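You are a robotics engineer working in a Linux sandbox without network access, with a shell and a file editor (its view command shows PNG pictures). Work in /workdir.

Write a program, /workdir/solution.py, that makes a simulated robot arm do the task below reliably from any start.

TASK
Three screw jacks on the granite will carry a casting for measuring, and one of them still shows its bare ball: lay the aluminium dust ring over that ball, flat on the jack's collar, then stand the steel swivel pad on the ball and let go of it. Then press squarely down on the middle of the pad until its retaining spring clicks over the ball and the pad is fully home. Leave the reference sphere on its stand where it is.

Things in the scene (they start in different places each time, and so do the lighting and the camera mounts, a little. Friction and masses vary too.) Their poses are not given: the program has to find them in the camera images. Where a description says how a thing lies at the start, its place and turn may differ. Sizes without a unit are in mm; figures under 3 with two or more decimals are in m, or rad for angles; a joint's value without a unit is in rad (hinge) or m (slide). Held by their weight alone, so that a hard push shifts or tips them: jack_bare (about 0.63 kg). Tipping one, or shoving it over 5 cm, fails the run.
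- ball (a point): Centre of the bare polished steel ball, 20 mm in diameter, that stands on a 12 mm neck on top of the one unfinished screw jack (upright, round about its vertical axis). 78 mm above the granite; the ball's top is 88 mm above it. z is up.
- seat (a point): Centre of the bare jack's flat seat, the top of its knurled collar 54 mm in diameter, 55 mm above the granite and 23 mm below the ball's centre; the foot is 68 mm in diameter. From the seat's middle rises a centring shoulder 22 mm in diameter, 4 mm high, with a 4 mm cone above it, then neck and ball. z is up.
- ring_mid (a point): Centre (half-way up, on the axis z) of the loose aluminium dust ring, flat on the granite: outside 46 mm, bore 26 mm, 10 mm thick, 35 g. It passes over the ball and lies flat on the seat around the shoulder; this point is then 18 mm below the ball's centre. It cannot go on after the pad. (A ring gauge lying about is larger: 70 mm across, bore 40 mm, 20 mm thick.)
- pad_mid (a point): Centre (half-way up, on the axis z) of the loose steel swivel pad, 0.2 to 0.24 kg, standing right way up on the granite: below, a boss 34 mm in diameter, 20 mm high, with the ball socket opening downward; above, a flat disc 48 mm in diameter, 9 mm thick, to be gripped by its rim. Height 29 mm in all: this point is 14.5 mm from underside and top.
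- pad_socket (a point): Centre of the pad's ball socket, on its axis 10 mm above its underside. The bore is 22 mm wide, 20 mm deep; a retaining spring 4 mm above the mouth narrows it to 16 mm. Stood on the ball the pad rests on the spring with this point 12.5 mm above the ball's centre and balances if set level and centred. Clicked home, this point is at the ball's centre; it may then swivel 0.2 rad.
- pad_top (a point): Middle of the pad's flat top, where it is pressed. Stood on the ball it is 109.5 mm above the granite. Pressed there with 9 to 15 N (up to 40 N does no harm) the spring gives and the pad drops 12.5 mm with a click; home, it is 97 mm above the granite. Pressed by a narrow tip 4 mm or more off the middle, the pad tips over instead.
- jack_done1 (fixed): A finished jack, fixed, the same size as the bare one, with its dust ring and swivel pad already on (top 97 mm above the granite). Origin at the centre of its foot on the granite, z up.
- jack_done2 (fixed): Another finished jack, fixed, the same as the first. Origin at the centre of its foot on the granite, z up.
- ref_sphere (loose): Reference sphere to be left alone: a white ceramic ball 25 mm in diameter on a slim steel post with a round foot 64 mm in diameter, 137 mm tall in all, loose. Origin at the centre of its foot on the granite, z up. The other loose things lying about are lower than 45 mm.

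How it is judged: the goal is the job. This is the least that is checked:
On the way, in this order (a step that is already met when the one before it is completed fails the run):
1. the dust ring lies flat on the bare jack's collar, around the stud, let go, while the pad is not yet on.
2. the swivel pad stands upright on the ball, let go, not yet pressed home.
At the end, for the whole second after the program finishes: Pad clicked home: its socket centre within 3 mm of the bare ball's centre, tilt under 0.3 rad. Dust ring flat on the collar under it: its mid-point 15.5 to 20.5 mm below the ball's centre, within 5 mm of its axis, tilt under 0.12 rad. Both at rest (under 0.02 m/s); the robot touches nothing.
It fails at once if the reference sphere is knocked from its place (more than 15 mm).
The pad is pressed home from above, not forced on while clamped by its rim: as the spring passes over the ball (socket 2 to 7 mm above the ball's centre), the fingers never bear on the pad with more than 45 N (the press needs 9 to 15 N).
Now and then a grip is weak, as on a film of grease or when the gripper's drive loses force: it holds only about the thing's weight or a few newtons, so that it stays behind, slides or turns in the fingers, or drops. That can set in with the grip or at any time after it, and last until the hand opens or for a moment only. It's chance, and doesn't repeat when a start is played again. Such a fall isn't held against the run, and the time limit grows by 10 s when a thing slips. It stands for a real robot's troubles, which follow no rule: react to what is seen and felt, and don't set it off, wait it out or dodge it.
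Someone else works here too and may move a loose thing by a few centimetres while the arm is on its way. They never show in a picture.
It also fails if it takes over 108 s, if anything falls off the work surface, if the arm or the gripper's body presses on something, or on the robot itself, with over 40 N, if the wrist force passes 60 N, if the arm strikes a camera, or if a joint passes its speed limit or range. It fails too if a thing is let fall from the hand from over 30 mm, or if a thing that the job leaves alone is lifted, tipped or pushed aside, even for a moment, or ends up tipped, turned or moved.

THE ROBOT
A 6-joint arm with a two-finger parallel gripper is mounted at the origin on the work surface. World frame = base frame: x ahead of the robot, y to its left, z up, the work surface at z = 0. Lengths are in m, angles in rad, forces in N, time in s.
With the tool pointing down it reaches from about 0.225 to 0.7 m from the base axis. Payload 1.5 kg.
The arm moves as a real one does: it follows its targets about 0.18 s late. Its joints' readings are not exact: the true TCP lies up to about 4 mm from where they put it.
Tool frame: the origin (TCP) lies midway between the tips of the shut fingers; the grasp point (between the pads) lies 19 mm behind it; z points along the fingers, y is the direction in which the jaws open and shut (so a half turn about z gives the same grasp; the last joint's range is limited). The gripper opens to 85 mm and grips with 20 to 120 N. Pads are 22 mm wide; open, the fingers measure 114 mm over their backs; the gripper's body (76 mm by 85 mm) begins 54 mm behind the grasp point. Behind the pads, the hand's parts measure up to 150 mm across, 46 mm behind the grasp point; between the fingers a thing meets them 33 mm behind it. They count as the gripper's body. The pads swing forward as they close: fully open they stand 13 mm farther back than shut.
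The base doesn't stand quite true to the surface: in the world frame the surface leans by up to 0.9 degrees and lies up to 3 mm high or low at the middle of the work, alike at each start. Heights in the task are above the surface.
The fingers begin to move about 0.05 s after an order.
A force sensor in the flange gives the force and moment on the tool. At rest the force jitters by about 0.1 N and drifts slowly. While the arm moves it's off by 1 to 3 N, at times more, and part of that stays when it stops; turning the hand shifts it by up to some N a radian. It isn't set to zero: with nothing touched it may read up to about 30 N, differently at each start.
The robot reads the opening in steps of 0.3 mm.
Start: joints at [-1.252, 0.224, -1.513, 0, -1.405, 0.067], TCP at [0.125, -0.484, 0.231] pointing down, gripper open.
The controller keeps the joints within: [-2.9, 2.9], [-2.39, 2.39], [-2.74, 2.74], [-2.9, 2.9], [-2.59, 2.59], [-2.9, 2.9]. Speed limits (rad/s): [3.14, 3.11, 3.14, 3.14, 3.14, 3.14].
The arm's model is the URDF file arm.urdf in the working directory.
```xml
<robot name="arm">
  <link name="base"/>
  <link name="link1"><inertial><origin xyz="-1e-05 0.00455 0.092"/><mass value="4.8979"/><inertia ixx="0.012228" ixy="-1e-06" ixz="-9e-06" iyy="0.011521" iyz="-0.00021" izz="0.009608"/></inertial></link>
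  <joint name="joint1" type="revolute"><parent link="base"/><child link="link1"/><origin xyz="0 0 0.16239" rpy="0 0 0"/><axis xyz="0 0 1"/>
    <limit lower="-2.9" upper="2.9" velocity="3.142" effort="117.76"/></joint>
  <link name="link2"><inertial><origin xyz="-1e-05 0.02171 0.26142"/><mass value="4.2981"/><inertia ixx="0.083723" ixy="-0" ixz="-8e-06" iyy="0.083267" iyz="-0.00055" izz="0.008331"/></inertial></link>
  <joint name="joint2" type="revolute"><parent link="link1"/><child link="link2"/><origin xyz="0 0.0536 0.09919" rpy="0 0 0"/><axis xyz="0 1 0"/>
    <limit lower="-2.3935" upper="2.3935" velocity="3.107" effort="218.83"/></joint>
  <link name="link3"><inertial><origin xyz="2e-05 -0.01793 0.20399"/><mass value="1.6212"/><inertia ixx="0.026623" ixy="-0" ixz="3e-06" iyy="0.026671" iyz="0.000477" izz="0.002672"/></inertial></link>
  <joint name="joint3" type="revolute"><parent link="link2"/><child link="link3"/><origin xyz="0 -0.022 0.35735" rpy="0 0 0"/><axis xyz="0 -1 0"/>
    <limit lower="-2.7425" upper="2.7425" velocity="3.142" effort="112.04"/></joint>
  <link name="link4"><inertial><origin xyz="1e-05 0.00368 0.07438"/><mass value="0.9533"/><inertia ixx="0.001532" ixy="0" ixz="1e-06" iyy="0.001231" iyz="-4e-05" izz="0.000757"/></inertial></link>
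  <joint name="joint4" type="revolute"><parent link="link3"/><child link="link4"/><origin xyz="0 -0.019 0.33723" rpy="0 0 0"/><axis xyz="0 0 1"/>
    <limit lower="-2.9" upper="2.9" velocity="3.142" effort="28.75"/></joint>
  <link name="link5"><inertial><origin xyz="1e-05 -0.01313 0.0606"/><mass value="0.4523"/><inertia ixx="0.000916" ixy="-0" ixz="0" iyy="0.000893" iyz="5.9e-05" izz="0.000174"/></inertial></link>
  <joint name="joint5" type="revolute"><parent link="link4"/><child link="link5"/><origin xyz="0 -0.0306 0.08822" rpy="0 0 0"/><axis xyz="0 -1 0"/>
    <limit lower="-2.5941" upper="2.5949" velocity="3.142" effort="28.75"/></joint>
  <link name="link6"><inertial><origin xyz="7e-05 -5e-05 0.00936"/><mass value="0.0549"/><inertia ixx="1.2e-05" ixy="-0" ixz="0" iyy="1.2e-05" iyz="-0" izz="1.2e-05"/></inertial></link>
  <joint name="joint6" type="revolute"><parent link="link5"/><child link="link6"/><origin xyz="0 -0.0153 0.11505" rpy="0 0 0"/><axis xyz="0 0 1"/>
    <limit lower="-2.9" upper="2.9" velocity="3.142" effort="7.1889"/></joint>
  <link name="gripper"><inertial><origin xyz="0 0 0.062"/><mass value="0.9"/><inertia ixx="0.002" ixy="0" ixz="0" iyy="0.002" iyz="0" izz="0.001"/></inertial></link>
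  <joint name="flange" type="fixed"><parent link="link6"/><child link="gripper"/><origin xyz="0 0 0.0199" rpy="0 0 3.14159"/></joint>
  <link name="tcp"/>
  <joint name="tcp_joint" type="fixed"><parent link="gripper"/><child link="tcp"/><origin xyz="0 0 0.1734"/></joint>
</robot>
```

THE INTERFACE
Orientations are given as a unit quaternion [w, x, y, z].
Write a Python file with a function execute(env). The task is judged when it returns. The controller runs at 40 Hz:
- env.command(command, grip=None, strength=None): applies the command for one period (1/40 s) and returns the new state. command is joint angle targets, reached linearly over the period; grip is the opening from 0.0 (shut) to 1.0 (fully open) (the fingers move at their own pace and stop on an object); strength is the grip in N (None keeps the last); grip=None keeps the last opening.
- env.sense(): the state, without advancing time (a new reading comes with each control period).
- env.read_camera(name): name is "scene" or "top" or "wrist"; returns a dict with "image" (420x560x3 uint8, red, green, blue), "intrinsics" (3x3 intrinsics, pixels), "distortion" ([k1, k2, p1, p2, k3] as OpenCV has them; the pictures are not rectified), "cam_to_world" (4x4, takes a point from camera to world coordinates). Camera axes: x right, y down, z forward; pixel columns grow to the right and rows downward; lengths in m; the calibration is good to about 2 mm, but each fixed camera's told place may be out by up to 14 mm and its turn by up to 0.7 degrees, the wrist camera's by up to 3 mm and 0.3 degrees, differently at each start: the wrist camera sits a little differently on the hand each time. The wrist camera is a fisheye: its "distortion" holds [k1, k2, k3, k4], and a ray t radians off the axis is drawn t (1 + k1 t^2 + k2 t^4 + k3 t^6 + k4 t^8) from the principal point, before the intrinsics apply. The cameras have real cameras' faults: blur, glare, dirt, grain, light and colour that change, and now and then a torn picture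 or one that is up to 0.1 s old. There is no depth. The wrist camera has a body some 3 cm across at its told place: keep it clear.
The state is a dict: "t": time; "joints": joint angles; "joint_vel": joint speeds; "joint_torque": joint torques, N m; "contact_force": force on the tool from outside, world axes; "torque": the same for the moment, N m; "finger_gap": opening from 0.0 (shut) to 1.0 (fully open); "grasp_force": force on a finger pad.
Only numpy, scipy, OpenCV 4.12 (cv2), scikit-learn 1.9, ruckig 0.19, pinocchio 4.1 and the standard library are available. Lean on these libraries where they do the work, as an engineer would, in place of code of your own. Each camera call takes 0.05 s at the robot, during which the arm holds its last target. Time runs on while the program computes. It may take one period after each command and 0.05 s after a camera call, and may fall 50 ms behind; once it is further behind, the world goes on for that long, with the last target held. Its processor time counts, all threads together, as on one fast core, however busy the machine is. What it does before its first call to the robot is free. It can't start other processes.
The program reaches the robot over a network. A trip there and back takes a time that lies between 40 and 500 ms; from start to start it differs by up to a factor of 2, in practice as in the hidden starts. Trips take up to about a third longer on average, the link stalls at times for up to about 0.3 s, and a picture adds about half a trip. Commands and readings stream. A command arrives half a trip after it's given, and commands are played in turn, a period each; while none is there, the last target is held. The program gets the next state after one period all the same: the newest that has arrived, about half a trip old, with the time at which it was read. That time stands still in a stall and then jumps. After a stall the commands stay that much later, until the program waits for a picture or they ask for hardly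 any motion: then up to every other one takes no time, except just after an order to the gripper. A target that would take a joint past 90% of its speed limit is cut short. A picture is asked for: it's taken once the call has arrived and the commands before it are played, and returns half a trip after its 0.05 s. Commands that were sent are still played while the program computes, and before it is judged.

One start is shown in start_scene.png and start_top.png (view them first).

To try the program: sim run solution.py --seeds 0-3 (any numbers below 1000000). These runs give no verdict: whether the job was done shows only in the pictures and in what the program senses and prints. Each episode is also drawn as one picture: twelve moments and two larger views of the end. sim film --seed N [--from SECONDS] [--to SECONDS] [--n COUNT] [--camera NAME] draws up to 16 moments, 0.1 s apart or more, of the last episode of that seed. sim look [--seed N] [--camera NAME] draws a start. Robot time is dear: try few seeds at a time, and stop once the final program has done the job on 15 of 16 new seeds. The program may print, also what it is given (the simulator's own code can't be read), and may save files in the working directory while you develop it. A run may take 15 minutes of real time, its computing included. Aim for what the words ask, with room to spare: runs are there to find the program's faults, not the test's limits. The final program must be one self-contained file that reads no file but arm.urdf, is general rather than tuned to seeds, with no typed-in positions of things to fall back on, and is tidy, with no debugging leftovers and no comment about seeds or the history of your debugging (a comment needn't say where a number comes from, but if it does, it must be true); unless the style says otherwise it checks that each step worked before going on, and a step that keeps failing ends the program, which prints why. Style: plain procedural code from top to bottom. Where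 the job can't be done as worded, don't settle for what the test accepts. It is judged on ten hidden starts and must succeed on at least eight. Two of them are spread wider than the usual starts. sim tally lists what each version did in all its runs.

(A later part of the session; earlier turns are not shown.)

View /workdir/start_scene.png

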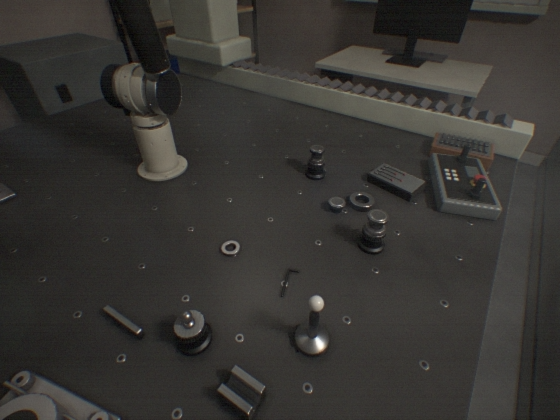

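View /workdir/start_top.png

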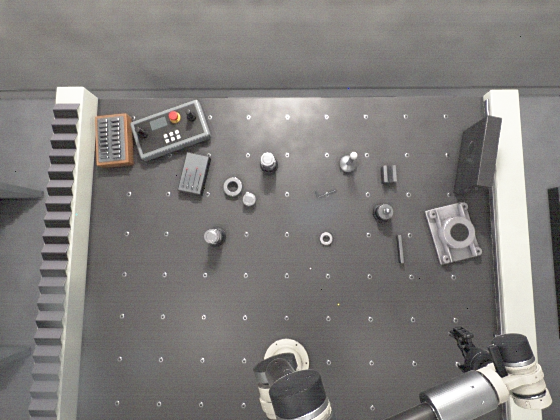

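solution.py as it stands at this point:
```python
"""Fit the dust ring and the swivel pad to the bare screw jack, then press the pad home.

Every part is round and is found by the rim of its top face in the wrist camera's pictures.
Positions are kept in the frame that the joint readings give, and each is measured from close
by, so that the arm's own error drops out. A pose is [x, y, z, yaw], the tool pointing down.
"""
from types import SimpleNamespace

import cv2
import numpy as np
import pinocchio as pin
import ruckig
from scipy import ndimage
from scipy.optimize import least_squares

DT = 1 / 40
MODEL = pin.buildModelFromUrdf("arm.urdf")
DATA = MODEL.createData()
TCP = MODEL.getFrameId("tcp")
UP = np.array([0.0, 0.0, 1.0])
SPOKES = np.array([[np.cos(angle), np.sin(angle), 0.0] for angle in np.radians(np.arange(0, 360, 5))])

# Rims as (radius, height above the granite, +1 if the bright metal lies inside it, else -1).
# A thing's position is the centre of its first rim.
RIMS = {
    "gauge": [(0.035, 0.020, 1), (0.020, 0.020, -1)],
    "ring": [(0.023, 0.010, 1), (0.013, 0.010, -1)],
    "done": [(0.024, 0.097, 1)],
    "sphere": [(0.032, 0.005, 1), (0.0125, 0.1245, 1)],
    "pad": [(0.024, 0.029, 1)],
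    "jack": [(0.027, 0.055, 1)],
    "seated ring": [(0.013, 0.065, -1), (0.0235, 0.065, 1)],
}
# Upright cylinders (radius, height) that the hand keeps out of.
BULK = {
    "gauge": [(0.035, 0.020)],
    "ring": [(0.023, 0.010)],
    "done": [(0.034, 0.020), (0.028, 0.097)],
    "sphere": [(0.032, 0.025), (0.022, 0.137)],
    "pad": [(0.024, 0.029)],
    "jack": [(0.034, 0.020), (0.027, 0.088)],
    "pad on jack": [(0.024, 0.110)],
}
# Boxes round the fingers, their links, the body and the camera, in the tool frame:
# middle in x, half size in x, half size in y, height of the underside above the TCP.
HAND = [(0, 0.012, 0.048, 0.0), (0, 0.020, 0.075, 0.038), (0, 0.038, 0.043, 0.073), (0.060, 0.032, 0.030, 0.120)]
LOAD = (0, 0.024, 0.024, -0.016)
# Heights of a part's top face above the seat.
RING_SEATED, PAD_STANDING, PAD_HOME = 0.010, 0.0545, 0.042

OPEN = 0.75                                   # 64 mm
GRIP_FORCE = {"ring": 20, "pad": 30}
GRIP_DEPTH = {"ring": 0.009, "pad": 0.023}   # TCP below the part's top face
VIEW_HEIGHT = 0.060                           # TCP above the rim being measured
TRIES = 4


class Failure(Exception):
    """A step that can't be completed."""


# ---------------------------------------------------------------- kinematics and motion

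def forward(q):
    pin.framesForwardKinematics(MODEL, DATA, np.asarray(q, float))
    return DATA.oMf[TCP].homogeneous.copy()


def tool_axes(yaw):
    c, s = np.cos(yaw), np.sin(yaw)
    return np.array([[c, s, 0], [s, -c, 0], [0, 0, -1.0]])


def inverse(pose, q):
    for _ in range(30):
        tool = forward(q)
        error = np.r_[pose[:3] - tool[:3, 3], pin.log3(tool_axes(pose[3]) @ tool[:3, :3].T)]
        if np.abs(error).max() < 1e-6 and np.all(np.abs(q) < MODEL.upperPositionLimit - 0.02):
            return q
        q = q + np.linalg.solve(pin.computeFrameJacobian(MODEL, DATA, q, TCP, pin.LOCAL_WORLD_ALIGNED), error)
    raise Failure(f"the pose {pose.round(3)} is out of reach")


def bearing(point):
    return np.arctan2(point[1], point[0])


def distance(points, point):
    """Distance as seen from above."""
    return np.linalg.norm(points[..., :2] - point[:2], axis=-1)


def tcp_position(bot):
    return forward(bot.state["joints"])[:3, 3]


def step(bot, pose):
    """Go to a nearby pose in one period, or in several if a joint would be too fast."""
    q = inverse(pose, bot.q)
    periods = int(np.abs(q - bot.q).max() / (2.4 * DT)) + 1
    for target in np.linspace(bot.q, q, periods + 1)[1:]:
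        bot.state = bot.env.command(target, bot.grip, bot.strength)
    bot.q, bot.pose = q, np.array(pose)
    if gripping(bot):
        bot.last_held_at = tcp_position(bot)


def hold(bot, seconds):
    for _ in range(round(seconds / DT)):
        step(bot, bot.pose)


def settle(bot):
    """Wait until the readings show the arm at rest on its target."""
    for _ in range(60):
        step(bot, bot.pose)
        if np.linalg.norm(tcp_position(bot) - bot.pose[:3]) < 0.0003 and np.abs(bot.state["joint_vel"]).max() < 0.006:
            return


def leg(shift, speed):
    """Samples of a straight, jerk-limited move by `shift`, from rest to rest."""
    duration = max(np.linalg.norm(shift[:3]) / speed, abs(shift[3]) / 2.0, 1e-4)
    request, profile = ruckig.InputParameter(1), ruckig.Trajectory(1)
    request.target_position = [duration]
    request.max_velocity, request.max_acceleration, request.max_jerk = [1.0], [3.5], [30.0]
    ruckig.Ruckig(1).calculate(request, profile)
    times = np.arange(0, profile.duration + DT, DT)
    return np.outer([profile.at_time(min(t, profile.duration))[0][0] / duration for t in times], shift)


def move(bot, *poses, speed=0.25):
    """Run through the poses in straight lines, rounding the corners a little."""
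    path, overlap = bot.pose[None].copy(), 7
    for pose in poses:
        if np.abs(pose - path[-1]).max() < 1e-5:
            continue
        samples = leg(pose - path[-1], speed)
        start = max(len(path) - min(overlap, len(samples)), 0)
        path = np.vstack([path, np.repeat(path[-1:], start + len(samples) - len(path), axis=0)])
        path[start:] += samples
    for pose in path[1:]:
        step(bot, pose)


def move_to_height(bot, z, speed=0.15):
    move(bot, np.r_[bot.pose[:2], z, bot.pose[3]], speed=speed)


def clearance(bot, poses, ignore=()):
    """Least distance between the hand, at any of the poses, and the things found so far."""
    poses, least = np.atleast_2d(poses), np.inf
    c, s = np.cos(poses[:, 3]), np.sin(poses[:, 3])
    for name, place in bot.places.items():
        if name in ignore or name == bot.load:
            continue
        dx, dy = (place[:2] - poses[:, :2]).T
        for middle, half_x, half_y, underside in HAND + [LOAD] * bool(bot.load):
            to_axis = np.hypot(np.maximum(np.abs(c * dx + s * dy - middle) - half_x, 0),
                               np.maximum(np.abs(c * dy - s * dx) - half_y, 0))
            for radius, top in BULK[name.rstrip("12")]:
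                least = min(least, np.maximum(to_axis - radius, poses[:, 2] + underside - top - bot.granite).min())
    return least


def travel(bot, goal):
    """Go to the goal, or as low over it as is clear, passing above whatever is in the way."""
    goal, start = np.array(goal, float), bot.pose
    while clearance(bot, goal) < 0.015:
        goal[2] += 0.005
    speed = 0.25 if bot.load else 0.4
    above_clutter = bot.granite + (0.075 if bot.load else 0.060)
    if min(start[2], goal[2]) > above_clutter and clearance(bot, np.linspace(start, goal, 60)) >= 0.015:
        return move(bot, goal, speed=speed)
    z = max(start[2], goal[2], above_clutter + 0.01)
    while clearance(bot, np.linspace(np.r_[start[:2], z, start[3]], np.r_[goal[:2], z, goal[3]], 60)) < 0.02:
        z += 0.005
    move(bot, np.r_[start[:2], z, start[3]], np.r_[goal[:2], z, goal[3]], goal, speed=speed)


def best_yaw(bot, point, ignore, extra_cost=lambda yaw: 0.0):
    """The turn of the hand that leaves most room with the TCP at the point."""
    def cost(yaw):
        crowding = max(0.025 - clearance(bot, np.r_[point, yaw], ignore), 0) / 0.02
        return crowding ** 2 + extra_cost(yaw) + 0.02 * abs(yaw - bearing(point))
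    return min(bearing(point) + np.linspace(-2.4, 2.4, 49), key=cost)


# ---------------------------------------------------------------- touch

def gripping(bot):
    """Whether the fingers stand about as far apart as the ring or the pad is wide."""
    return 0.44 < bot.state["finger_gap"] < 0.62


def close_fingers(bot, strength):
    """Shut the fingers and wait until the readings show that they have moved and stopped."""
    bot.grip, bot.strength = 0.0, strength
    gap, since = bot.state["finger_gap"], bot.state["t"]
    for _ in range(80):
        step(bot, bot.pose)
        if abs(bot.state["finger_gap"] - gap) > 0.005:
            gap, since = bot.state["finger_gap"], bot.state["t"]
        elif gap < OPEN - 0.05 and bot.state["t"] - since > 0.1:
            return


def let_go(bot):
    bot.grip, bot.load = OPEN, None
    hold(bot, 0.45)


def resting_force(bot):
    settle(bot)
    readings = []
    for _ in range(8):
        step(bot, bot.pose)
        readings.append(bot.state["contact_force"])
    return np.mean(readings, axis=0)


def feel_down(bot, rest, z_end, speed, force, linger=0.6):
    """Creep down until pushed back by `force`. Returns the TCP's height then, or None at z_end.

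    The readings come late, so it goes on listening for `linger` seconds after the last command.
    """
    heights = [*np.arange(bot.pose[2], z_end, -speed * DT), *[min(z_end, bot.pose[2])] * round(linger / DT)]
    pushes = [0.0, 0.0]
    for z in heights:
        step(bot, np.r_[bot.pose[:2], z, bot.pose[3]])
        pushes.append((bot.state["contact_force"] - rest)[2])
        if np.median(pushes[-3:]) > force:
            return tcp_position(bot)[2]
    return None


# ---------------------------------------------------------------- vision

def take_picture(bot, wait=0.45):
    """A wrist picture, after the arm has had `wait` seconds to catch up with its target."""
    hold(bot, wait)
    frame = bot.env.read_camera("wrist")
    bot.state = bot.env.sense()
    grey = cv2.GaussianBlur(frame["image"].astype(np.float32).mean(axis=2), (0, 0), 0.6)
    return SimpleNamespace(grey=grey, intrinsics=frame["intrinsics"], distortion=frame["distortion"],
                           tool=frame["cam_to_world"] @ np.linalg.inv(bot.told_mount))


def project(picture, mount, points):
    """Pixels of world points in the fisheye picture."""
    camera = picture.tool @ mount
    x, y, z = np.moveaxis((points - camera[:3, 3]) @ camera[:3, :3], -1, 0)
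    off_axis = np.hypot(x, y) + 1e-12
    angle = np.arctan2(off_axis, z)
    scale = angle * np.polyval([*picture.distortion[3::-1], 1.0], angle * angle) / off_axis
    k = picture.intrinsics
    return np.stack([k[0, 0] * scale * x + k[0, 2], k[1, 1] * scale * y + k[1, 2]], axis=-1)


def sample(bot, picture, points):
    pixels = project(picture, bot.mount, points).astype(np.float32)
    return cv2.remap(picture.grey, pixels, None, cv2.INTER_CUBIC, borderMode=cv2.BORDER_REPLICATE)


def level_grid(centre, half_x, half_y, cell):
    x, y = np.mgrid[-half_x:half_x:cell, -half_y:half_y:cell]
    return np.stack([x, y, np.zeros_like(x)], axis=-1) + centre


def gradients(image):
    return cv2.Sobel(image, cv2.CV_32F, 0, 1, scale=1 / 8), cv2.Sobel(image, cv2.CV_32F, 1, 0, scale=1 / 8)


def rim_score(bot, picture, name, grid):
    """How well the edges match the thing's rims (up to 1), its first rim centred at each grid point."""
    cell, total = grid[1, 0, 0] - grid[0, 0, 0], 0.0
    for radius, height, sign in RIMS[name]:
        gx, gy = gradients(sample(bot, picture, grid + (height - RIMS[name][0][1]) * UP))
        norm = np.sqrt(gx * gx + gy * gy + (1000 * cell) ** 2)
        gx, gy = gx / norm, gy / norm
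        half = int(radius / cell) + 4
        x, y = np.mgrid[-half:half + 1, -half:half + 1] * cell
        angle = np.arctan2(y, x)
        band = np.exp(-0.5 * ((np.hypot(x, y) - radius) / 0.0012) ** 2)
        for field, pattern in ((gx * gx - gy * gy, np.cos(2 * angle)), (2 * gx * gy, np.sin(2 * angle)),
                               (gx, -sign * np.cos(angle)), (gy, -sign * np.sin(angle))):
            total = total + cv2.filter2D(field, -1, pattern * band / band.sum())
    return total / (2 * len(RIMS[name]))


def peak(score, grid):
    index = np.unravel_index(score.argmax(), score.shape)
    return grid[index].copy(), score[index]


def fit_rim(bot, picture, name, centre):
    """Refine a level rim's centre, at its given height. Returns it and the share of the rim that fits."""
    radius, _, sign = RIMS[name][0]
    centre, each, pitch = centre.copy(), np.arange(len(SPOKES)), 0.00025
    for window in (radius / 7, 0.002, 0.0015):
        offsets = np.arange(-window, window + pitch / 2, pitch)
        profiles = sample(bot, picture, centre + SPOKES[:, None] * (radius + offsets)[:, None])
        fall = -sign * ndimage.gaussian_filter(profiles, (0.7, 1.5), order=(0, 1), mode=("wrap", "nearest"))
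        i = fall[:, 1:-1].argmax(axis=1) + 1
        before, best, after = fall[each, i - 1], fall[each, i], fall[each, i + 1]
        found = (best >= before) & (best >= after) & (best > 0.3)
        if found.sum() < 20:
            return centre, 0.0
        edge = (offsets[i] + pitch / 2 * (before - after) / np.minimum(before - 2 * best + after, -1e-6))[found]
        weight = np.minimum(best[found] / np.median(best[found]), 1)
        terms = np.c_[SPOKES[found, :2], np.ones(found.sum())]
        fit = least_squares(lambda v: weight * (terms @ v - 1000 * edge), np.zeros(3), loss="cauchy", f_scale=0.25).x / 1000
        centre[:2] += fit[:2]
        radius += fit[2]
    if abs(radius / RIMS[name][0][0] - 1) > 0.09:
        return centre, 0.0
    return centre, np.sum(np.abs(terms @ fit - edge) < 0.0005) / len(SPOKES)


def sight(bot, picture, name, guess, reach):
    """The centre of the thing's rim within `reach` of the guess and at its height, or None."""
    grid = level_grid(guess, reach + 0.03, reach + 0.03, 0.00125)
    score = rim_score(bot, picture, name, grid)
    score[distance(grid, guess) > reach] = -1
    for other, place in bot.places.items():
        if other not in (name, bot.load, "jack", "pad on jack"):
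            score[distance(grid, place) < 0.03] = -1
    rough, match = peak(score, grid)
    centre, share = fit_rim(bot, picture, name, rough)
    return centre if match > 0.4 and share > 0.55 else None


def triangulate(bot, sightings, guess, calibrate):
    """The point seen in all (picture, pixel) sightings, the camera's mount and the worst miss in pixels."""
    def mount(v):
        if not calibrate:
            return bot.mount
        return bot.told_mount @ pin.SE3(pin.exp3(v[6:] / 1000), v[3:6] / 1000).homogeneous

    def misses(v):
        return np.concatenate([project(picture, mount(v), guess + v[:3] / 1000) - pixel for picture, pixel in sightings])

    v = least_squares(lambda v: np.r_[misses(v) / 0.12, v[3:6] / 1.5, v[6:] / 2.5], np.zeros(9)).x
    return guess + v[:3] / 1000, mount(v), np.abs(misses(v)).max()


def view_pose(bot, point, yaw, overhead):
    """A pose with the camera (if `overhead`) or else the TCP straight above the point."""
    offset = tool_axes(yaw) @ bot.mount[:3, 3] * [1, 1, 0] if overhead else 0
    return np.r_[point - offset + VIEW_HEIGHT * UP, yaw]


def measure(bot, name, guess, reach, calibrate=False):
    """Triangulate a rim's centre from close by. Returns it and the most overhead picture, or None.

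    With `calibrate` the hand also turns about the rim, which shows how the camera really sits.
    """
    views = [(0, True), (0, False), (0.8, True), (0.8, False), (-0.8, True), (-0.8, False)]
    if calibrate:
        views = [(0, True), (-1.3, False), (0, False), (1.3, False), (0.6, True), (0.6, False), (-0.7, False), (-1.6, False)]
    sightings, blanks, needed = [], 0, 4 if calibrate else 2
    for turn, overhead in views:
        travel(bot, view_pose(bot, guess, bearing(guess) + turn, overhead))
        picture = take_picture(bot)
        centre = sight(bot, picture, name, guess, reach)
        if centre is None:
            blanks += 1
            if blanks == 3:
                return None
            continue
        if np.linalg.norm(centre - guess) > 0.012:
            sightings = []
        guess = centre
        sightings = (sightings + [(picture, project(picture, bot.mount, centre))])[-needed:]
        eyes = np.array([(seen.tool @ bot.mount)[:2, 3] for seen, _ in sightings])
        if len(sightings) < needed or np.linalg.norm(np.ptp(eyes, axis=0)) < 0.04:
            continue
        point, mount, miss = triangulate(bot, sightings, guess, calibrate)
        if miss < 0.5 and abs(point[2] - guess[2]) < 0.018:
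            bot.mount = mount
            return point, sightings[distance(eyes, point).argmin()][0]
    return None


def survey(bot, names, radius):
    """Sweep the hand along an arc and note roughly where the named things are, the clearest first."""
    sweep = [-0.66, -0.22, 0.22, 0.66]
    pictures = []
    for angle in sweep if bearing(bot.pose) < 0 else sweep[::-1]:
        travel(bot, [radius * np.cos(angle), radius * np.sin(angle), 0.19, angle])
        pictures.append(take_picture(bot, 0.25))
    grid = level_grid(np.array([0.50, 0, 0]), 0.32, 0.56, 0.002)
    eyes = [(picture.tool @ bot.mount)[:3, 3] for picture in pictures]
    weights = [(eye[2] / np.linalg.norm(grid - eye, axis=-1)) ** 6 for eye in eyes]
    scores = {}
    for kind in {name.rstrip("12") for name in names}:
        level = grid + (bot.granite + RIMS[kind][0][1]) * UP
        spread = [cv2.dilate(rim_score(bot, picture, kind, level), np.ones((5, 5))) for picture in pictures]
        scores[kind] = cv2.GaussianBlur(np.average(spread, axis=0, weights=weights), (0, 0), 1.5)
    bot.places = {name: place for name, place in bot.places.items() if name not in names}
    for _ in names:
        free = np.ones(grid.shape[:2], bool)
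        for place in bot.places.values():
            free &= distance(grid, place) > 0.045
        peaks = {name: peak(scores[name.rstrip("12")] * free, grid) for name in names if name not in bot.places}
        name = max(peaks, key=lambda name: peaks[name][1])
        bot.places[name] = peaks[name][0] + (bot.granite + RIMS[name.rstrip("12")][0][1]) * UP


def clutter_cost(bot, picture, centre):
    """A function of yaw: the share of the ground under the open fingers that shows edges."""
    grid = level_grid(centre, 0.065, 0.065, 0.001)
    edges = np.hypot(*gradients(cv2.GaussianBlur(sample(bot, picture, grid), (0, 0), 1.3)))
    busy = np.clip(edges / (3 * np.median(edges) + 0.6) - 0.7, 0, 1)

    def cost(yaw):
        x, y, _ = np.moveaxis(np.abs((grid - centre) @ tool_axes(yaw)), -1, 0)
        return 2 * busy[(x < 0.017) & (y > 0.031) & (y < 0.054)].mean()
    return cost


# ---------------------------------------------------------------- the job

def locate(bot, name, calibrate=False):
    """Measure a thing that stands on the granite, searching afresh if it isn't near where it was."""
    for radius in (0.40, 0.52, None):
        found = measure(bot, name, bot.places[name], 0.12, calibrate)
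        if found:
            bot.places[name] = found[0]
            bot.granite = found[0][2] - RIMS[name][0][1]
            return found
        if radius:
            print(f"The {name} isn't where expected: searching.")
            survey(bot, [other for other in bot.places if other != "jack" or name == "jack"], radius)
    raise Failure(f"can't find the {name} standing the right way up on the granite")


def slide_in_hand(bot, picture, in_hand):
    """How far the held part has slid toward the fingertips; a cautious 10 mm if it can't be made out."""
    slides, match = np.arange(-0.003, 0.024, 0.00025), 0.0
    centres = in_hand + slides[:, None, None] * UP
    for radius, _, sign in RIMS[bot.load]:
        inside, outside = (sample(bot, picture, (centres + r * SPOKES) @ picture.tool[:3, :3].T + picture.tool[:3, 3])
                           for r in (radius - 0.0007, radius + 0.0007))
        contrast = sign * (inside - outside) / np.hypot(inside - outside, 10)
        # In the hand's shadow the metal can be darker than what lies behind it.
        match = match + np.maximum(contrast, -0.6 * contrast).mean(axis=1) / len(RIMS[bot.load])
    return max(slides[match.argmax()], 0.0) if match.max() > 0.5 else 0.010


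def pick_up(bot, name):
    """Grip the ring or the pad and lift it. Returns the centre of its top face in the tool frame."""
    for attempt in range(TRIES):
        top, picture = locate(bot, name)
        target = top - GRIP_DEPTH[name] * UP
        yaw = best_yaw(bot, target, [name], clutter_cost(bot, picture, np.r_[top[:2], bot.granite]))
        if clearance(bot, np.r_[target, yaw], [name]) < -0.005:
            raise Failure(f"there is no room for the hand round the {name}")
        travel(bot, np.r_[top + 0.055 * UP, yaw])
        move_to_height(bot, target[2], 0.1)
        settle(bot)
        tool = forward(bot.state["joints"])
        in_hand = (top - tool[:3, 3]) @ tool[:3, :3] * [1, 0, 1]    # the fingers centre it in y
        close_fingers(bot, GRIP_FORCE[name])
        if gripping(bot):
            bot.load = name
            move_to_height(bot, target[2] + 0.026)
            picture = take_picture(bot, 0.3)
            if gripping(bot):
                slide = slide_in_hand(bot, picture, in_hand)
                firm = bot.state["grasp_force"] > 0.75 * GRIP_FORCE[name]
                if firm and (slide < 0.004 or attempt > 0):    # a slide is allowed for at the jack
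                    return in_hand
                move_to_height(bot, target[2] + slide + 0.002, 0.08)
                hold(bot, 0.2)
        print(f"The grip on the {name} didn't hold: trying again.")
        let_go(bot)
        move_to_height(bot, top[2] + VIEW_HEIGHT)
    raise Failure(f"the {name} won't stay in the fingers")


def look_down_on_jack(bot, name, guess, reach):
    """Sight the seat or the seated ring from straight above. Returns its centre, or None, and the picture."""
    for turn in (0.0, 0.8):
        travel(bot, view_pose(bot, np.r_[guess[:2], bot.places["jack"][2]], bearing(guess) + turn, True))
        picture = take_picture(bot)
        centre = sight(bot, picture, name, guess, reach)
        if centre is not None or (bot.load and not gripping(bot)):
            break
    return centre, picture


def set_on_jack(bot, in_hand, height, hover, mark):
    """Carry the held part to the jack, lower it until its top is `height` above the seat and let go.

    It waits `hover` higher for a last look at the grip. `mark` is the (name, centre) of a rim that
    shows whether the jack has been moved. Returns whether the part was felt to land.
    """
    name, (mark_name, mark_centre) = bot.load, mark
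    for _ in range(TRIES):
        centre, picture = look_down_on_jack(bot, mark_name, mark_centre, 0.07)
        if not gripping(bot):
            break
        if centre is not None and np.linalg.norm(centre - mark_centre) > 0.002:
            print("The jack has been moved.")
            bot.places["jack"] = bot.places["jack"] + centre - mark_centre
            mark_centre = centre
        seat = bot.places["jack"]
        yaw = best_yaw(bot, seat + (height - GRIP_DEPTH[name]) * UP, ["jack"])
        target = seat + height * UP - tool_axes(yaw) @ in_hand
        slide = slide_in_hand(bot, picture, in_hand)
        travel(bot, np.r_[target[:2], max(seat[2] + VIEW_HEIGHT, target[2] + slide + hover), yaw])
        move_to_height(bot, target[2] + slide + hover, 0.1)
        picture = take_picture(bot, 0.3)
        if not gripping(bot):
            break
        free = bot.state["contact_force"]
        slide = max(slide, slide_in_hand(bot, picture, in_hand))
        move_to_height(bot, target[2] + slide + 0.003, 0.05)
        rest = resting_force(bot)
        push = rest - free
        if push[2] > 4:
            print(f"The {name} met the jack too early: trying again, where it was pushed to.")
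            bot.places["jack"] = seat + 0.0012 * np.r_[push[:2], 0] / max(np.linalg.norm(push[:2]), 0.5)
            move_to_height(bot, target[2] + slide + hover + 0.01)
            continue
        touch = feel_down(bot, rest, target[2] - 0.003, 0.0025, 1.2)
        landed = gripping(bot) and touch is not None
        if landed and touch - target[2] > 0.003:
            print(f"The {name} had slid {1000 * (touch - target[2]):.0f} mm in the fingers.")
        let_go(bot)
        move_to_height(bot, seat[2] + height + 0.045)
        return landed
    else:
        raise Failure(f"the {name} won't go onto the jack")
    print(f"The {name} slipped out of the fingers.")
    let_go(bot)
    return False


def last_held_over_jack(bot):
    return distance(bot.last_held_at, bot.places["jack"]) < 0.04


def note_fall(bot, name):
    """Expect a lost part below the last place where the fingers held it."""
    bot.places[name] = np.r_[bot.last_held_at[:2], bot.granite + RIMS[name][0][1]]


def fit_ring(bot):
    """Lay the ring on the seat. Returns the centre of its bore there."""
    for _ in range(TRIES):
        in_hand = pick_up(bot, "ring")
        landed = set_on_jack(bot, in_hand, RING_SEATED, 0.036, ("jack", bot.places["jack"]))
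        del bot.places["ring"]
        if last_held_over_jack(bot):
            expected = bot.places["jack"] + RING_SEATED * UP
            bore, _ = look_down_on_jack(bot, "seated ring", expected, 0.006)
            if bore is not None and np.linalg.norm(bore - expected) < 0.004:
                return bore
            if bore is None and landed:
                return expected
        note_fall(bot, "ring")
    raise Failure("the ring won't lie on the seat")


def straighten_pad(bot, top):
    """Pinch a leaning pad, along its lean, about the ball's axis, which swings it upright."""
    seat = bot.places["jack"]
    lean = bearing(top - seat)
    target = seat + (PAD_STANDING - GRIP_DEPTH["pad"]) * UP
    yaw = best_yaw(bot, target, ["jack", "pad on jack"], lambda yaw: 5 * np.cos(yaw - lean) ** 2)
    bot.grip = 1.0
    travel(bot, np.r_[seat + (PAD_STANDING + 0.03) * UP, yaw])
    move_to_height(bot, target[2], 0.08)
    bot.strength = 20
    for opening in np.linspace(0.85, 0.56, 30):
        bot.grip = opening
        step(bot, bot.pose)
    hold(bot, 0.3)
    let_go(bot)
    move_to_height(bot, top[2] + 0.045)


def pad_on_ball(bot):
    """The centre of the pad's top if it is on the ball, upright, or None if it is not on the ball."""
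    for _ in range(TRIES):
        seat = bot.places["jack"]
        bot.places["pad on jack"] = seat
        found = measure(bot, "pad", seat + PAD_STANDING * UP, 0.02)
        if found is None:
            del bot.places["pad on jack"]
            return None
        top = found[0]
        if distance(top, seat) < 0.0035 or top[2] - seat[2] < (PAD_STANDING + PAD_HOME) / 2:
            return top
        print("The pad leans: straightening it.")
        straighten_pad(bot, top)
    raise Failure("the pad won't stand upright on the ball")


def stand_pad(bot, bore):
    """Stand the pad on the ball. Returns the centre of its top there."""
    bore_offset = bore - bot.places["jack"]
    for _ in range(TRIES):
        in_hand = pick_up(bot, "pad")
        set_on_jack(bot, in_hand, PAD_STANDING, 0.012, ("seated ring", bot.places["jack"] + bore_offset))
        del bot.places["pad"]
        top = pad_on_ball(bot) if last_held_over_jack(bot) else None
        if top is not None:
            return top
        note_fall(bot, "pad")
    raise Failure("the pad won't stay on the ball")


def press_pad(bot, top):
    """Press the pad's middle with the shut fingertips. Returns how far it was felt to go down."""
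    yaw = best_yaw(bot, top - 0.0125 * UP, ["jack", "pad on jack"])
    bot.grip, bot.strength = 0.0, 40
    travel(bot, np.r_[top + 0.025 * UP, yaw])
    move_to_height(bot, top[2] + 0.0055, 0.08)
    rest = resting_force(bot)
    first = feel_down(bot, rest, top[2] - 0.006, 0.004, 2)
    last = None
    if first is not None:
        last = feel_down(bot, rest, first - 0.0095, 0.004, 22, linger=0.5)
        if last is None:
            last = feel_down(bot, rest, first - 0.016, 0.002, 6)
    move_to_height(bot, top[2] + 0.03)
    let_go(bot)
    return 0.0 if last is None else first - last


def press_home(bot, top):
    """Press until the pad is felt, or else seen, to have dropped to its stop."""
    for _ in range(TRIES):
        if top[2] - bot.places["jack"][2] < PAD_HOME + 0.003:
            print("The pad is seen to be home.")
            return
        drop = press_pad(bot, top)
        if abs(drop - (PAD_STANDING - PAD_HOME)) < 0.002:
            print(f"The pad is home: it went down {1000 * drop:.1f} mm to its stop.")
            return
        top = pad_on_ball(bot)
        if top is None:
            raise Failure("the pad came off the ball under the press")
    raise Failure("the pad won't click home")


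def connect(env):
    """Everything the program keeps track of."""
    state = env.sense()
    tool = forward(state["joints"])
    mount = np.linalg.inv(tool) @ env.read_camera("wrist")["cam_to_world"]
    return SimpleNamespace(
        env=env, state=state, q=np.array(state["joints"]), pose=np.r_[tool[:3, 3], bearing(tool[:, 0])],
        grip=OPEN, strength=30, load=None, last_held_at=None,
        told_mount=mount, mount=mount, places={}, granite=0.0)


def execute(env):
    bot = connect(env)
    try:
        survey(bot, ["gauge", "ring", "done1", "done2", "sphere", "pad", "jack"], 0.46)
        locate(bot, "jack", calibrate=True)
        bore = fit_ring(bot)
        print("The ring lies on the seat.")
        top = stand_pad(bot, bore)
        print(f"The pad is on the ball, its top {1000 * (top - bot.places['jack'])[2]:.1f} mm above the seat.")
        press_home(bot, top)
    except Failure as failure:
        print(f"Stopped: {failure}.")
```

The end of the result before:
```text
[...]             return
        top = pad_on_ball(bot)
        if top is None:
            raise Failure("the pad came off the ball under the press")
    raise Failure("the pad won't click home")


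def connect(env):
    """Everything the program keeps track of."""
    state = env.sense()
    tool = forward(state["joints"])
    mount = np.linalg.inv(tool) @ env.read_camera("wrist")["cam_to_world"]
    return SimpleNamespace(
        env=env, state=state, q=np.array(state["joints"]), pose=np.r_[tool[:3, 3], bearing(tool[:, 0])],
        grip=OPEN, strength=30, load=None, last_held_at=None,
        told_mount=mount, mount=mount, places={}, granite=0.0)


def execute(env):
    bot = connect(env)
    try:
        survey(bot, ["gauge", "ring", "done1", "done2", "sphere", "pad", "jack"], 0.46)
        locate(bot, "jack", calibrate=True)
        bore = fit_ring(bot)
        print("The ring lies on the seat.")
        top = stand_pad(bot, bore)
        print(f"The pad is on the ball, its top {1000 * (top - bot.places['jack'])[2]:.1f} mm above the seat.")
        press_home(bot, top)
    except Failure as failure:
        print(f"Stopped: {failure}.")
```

```bash
cd /workdir; python - <<'E'
s=open('solution.py').read()
def rep(a,b):
    global s
    assert s.count(a)==1,a
    s=s.replace(a,b)
rep("    if gripping(bot):\n        bot.last_held_at","    if bot.load and gripping(bot):\n        bot.last_held_at")
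rep("target[2] + 0.026)","target[2] + 0.028)")
rep('"pad": 0.023}   #','"pad": 0.023}    #')
rep("# A thing's position is the centre of its first rim.\n","# A thing's position is the centre of its first rim. The finished jacks go by \"done1\" and \"done2\".\n")
rep("        views = [(0, True), (-1.3, False), (0, False), (1.3, False), (0.6, True), (0.6, False), (-0.7, False), (-1.6, False)]","        views = [(0, True), (-1.3, False), (0, False), (1.3, False),\n                 (0.6, True), (0.6, False), (-0.7, False), (-1.6, False)]")
rep('''    v = least_squares(lambda v: np.r_[misses''','''    # v: shift of the point (mm), of the camera (mm) and its turn (mrad), the last two held near zero.
    v = least_squares(lambda v: np.r_[misses''')
open('solution.py','w').write(s)
E
sim run solution.py --seeds 1000-1007 | cut -c1-220
```

```text
seed 1000: ran (69.4 s, 2.24 s of it while the program computed)
  peaks (forces smoothed over 0.04 s; joint_speed as a share of its limit): {'wrist_N': 13.2, 'joint_speed': 0.61}; upsets: ['dust_ring was moved 30 mm at 3.1 s']
  printed:
    The ring lies on the seat.
    The pad is on the ball, its top 55.0 mm above the seat.
    The pad is home: it went down 12.4 mm to its stop.
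seed 1001: ran (69.05 s, 2.18 s of it while the program computed)
  peaks (forces smoothed over 0.04 s; joint_speed as a share of its limit): {'wrist_N': 12.9, 'joint_speed': 0.61}; upsets: ['dust_ring was moved 31 mm at 6.2 s']
  printed:
    The ring lies on the seat.
    The pad is on the ball, its top 54.9 mm above the seat.
    The pad is home: it went down 12.6 mm to its stop.
seed 1002: ran (72.13 s, 1.88 s of it while the program computed)
  peaks (forces smoothed over 0.04 s; joint_speed as a share of its limit): {'wrist_N': 15.66, 'joint_speed': 0.61}
  printed:
    The ring lies on the seat.
    The pad is on the ball, its top 55.6 mm above the seat.
    The pad is home: it went down 12.4 mm to its stop.
seed 1003: ran (78.04 s, 2.05 s of it while the program computed)
  peaks (forces smoothed over 0.04 s; joint_speed as a share of its limit): {'wrist_N': 12.57, 'joint_speed': 0.61}; upsets: ['dust_ring was moved 34 mm at 3.6 s']
  printed:
    The ring lies on the seat.
    The pad is on the ball, its top 54.6 mm above the seat.
    The pad is home: it went down 12.4 mm to its stop.
seed 1004: ran (77.13 s, 2.05 s of it while the program computed)
  peaks (forces smoothed over 0.04 s; joint_speed as a share of its limit): {'wrist_N': 12.73, 'joint_speed': 0.65}; upsets: ['dust_ring was moved 32 mm at 6.3 s']
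  printed:
    The ring lies on the seat.
    The pad had slid 4 mm in the fingers.
    The pad is on the ball, its top 55.2 mm above the seat.
    The pad is home: it went down 12.4 mm to its stop.
seed 1005: ran (72.8 s, 1.99 s of it while the program computed)
  peaks (forces smoothed over 0.04 s; joint_speed as a share of its limit): {'wrist_N': 14.54, 'joint_speed': 0.61}
  printed:
    The ring lies on the seat.
    The pad is on the ball, its top 55.1 mm above the seat.
    The pad is home: it went down 12.5 mm to its stop.
seed 1006: ran (85.53 s, 1.76 s of it while the program computed)
  peaks (forces smoothed over 0.04 s; joint_speed as a share of its limit): {'wrist_N': 11.91, 'joint_speed': 0.6}; upsets: ['dust_ring was moved 27 mm at 5.5 s']
  printed:
    The ring lies on the seat.
    The grip on the pad didn't hold: trying again.
    The pad is on the ball, its top 55.2 mm above the seat.
    The pad is home: it went down 12.5 mm to its stop.
seed 1007: ran (73.53 s, 1.77 s of it while the program computed)
  peaks (forces smoothed over 0.04 s; joint_speed as a share of its limit): {'wrist_N': 12.3, 'joint_speed': 0.61}; upsets: ['dust_ring was moved 19 mm at 3.2 s']
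  printed:
    The ring lies on the seat.
    The pad is on the ball, its top 55.3 mm above the seat.
    The pad is home: it went down 12.2 mm to its stop.
seed 1000 drawn, picture: /workdir/pics/film_38_1000.png
seed 1001 drawn, picture: /workdir/pics/film_38_1001.png
seed 1002 drawn, picture: /workdir/pics/film_38_1002.png
seed 1003 drawn, picture: /workdir/pics/film_38_1003.png
seed 1004 drawn, picture: /workdir/pics/film_38_1004.png
seed 1005 drawn, picture: /workdir/pics/film_38_1005.png
seed 1006 drawn, picture: /workdir/pics/film_38_1006.png
seed 1007 drawn, picture: /workdir/pics/film_38_1007.png
8 run
```

```bash
cd /workdir; sim run solution.py --seeds 1008-1015 | cut -c1-220 | grep -v drawn; python -c "
import cv2,glob,numpy as np
ims=[]
for s in range(1000,1016):
    im=cv2.imread(glob.glob(f'pics/film_*_{s}.png')[0]);a=cv2.resize(im[675+165:675+295,235:365],(225,225),interpolation=cv2.INTER_CUBIC);b=im[450:675,900:1200][:,40:265]
    t=np.hstack([a,b]);cv2.putText(t,str(s),(3,18),0,.6,(0,0,255),2);ims.append(t)
cv2.imwrite('m.png',np.vstack([np.hstack(ims[i:i+4]) for i in range(0,16,4)]))"
```

View /workdir/m.png

```text
seed 1008: ran (90.09 s, 2.49 s of it while the program computed)
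  peaks (forces smoothed over 0.04 s; joint_speed as a share of its limit): {'wrist_N': 14.48, 'joint_speed': 0.61}; upsets: ['dust_ring was moved 19 mm at 2.7 s']
  printed:
    The grip on the ring didn't hold: trying again.
    The grip on the ring didn't hold: trying again.
    The ring lies on the seat.
    The pad is on the ball, its top 55.0 mm above the seat.
    The pad is home: it went down 12.6 mm to its stop.
seed 1009: ran (73.82 s, 1.97 s of it while the program computed)
  peaks (forces smoothed over 0.04 s; joint_speed as a share of its limit): {'wrist_N': 15.84, 'joint_speed': 0.61}; upsets: ['dust_ring was moved 32 mm at 3.2 s']
  printed:
    The ring lies on the seat.
    The pad is on the ball, its top 55.0 mm above the seat.
    The pad is home: it went down 12.2 mm to its stop.
seed 1010: ran (69.28 s, 2.07 s of it while the program computed)
  peaks (forces smoothed over 0.04 s; joint_speed as a share of its limit): {'wrist_N': 15.77, 'joint_speed': 0.61}
  printed:
    The ring lies on the seat.
    The pad is on the ball, its top 54.3 mm above the seat.
    The pad is home: it went down 12.4 mm to its stop.
seed 1011: ran (71.58 s, 2.25 s of it while the program computed)
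  peaks (forces smoothed over 0.04 s; joint_speed as a share of its limit): {'wrist_N': 13.5, 'joint_speed': 0.61}; upsets: ['dust_ring was moved 32 mm at 3.0 s']
  printed:
    The ring lies on the seat.
    The pad is on the ball, its top 55.1 mm above the seat.
    The pad is home: it went down 12.6 mm to its stop.
seed 1012: ran (81.67 s, 2.19 s of it while the program computed)
  peaks (forces smoothed over 0.04 s; joint_speed as a share of its limit): {'wrist_N': 15.07, 'joint_speed': 0.61}
  printed:
    The grip on the ring didn't hold: trying again.
    The ring had slid 5 mm in the fingers.
    The ring lies on the seat.
    The pad is on the ball, its top 55.1 mm above the seat.
    The pad is home: it went down 12.7 mm to its stop.
seed 1013: ran (66.54 s, 1.97 s of it while the program computed)
  peaks (forces smoothed over 0.04 s; joint_speed as a share of its limit): {'wrist_N': 14.19, 'joint_speed': 0.61}; upsets: ['dust_ring was moved 30 mm at 4.1 s']
  printed:
    The ring lies on the seat.
    The pad is on the ball, its top 55.3 mm above the seat.
    The pad is home: it went down 12.6 mm to its stop.
seed 1014: ran (80.22 s, 2.05 s of it while the program computed)
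  peaks (forces smoothed over 0.04 s; joint_speed as a share of its limit): {'wrist_N': 12.7, 'joint_speed': 0.61}
  printed:
    The ring lies on the seat.
    The grip on the pad didn't hold: trying again.
    The pad is on the ball, its top 55.7 mm above the seat.
    The pad is home: it went down 12.7 mm to its stop.
seed 1015: ran (68.32 s, 2.08 s of it while the program computed)
  peaks (forces smoothed over 0.04 s; joint_speed as a share of its limit): {'wrist_N': 13.38, 'joint_speed': 0.65}; upsets: ['dust_ring was moved 29 mm at 3.5 s']
  printed:
    The ring lies on the seat.
    The pad is on the ball, its top 54.8 mm above the seat.
    The pad is home: it went down 12.5 mm to its stop.
8 run
```

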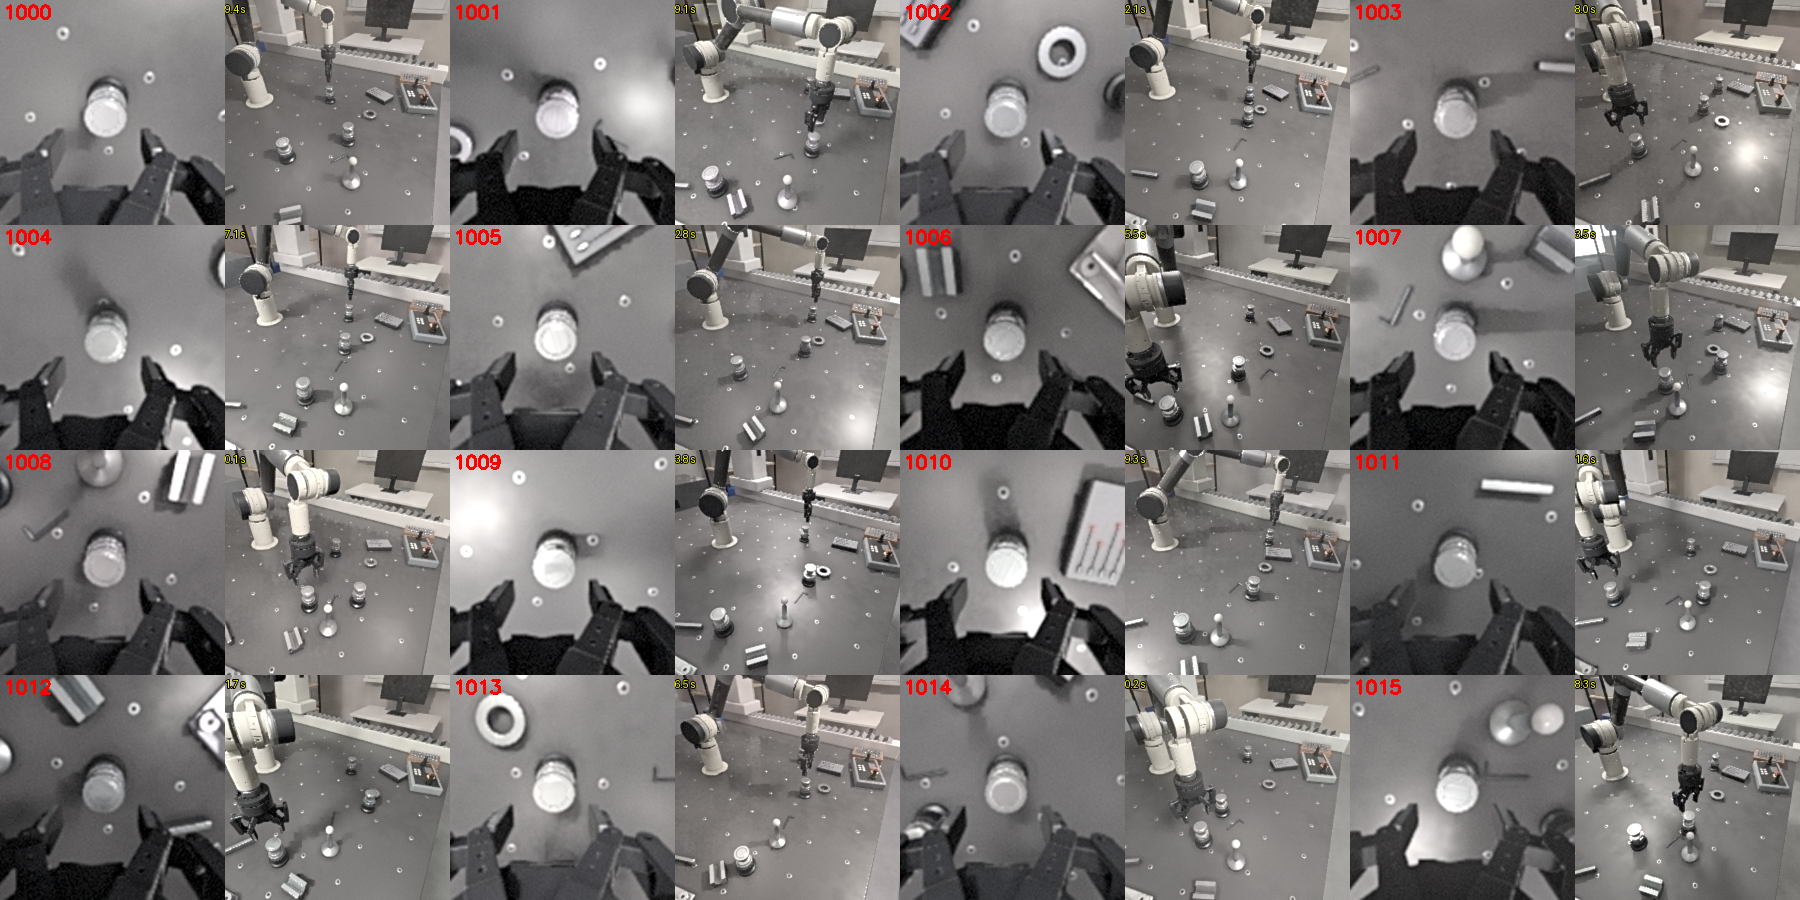

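```bash
cd /workdir; sim tally | cut -c1-200; grep -n -i -e dbg -e seed solution.py; rm -rf m*.png run1.txt data dev __pycache__; ls
```

```text
version 1, dev/probe.py: 1 runs, on seeds 0; peak wrist force 0 N, highest fall 0 mm, largest shift of a thing to be left alone 0 mm
version 2, dev/survey.py: 6 runs, on seeds 0-2,6,9,11; peak wrist force 1 N, highest fall 0 mm, largest shift of a thing to be left alone 0 mm
version 3, dev/exp1.py: 2 runs, on seeds 0,6; peak wrist force 64 N, highest fall 0 mm, largest shift of a thing to be left alone 0 mm
version 4, dev/exp1.py: 2 runs, on seeds 0,6; peak wrist force 61 N, highest fall 0 mm, largest shift of a thing to be left alone 0 mm
version 5, dev/rec.py: 16 runs, on seeds 0-15; peak wrist force 27 N, highest fall 1 mm, largest shift of a thing to be left alone 0 mm
version 6, dev/inj.py: 1 runs, on seeds 3; peak wrist force 14 N, highest fall 0 mm, largest shift of a thing to be left alone 0 mm
version 7, dev/inj.py: 1 runs, on seeds 3; peak wrist force 14 N, highest fall 1 mm, largest shift of a thing to be left alone 0 mm
version 8, dev/inj2.py: 1 runs, on seeds 6; peak wrist force 17 N, highest fall 0 mm, largest shift of a thing to be left alone 0 mm
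version 9, solution.py as it stands: 16 runs, on seeds 1000-1015; peak wrist force 16 N, highest fall 1 mm, largest shift of a thing to be left alone 0 mm
arm.urdf
pics
solution.py
start_scene.png
start_top.png
```

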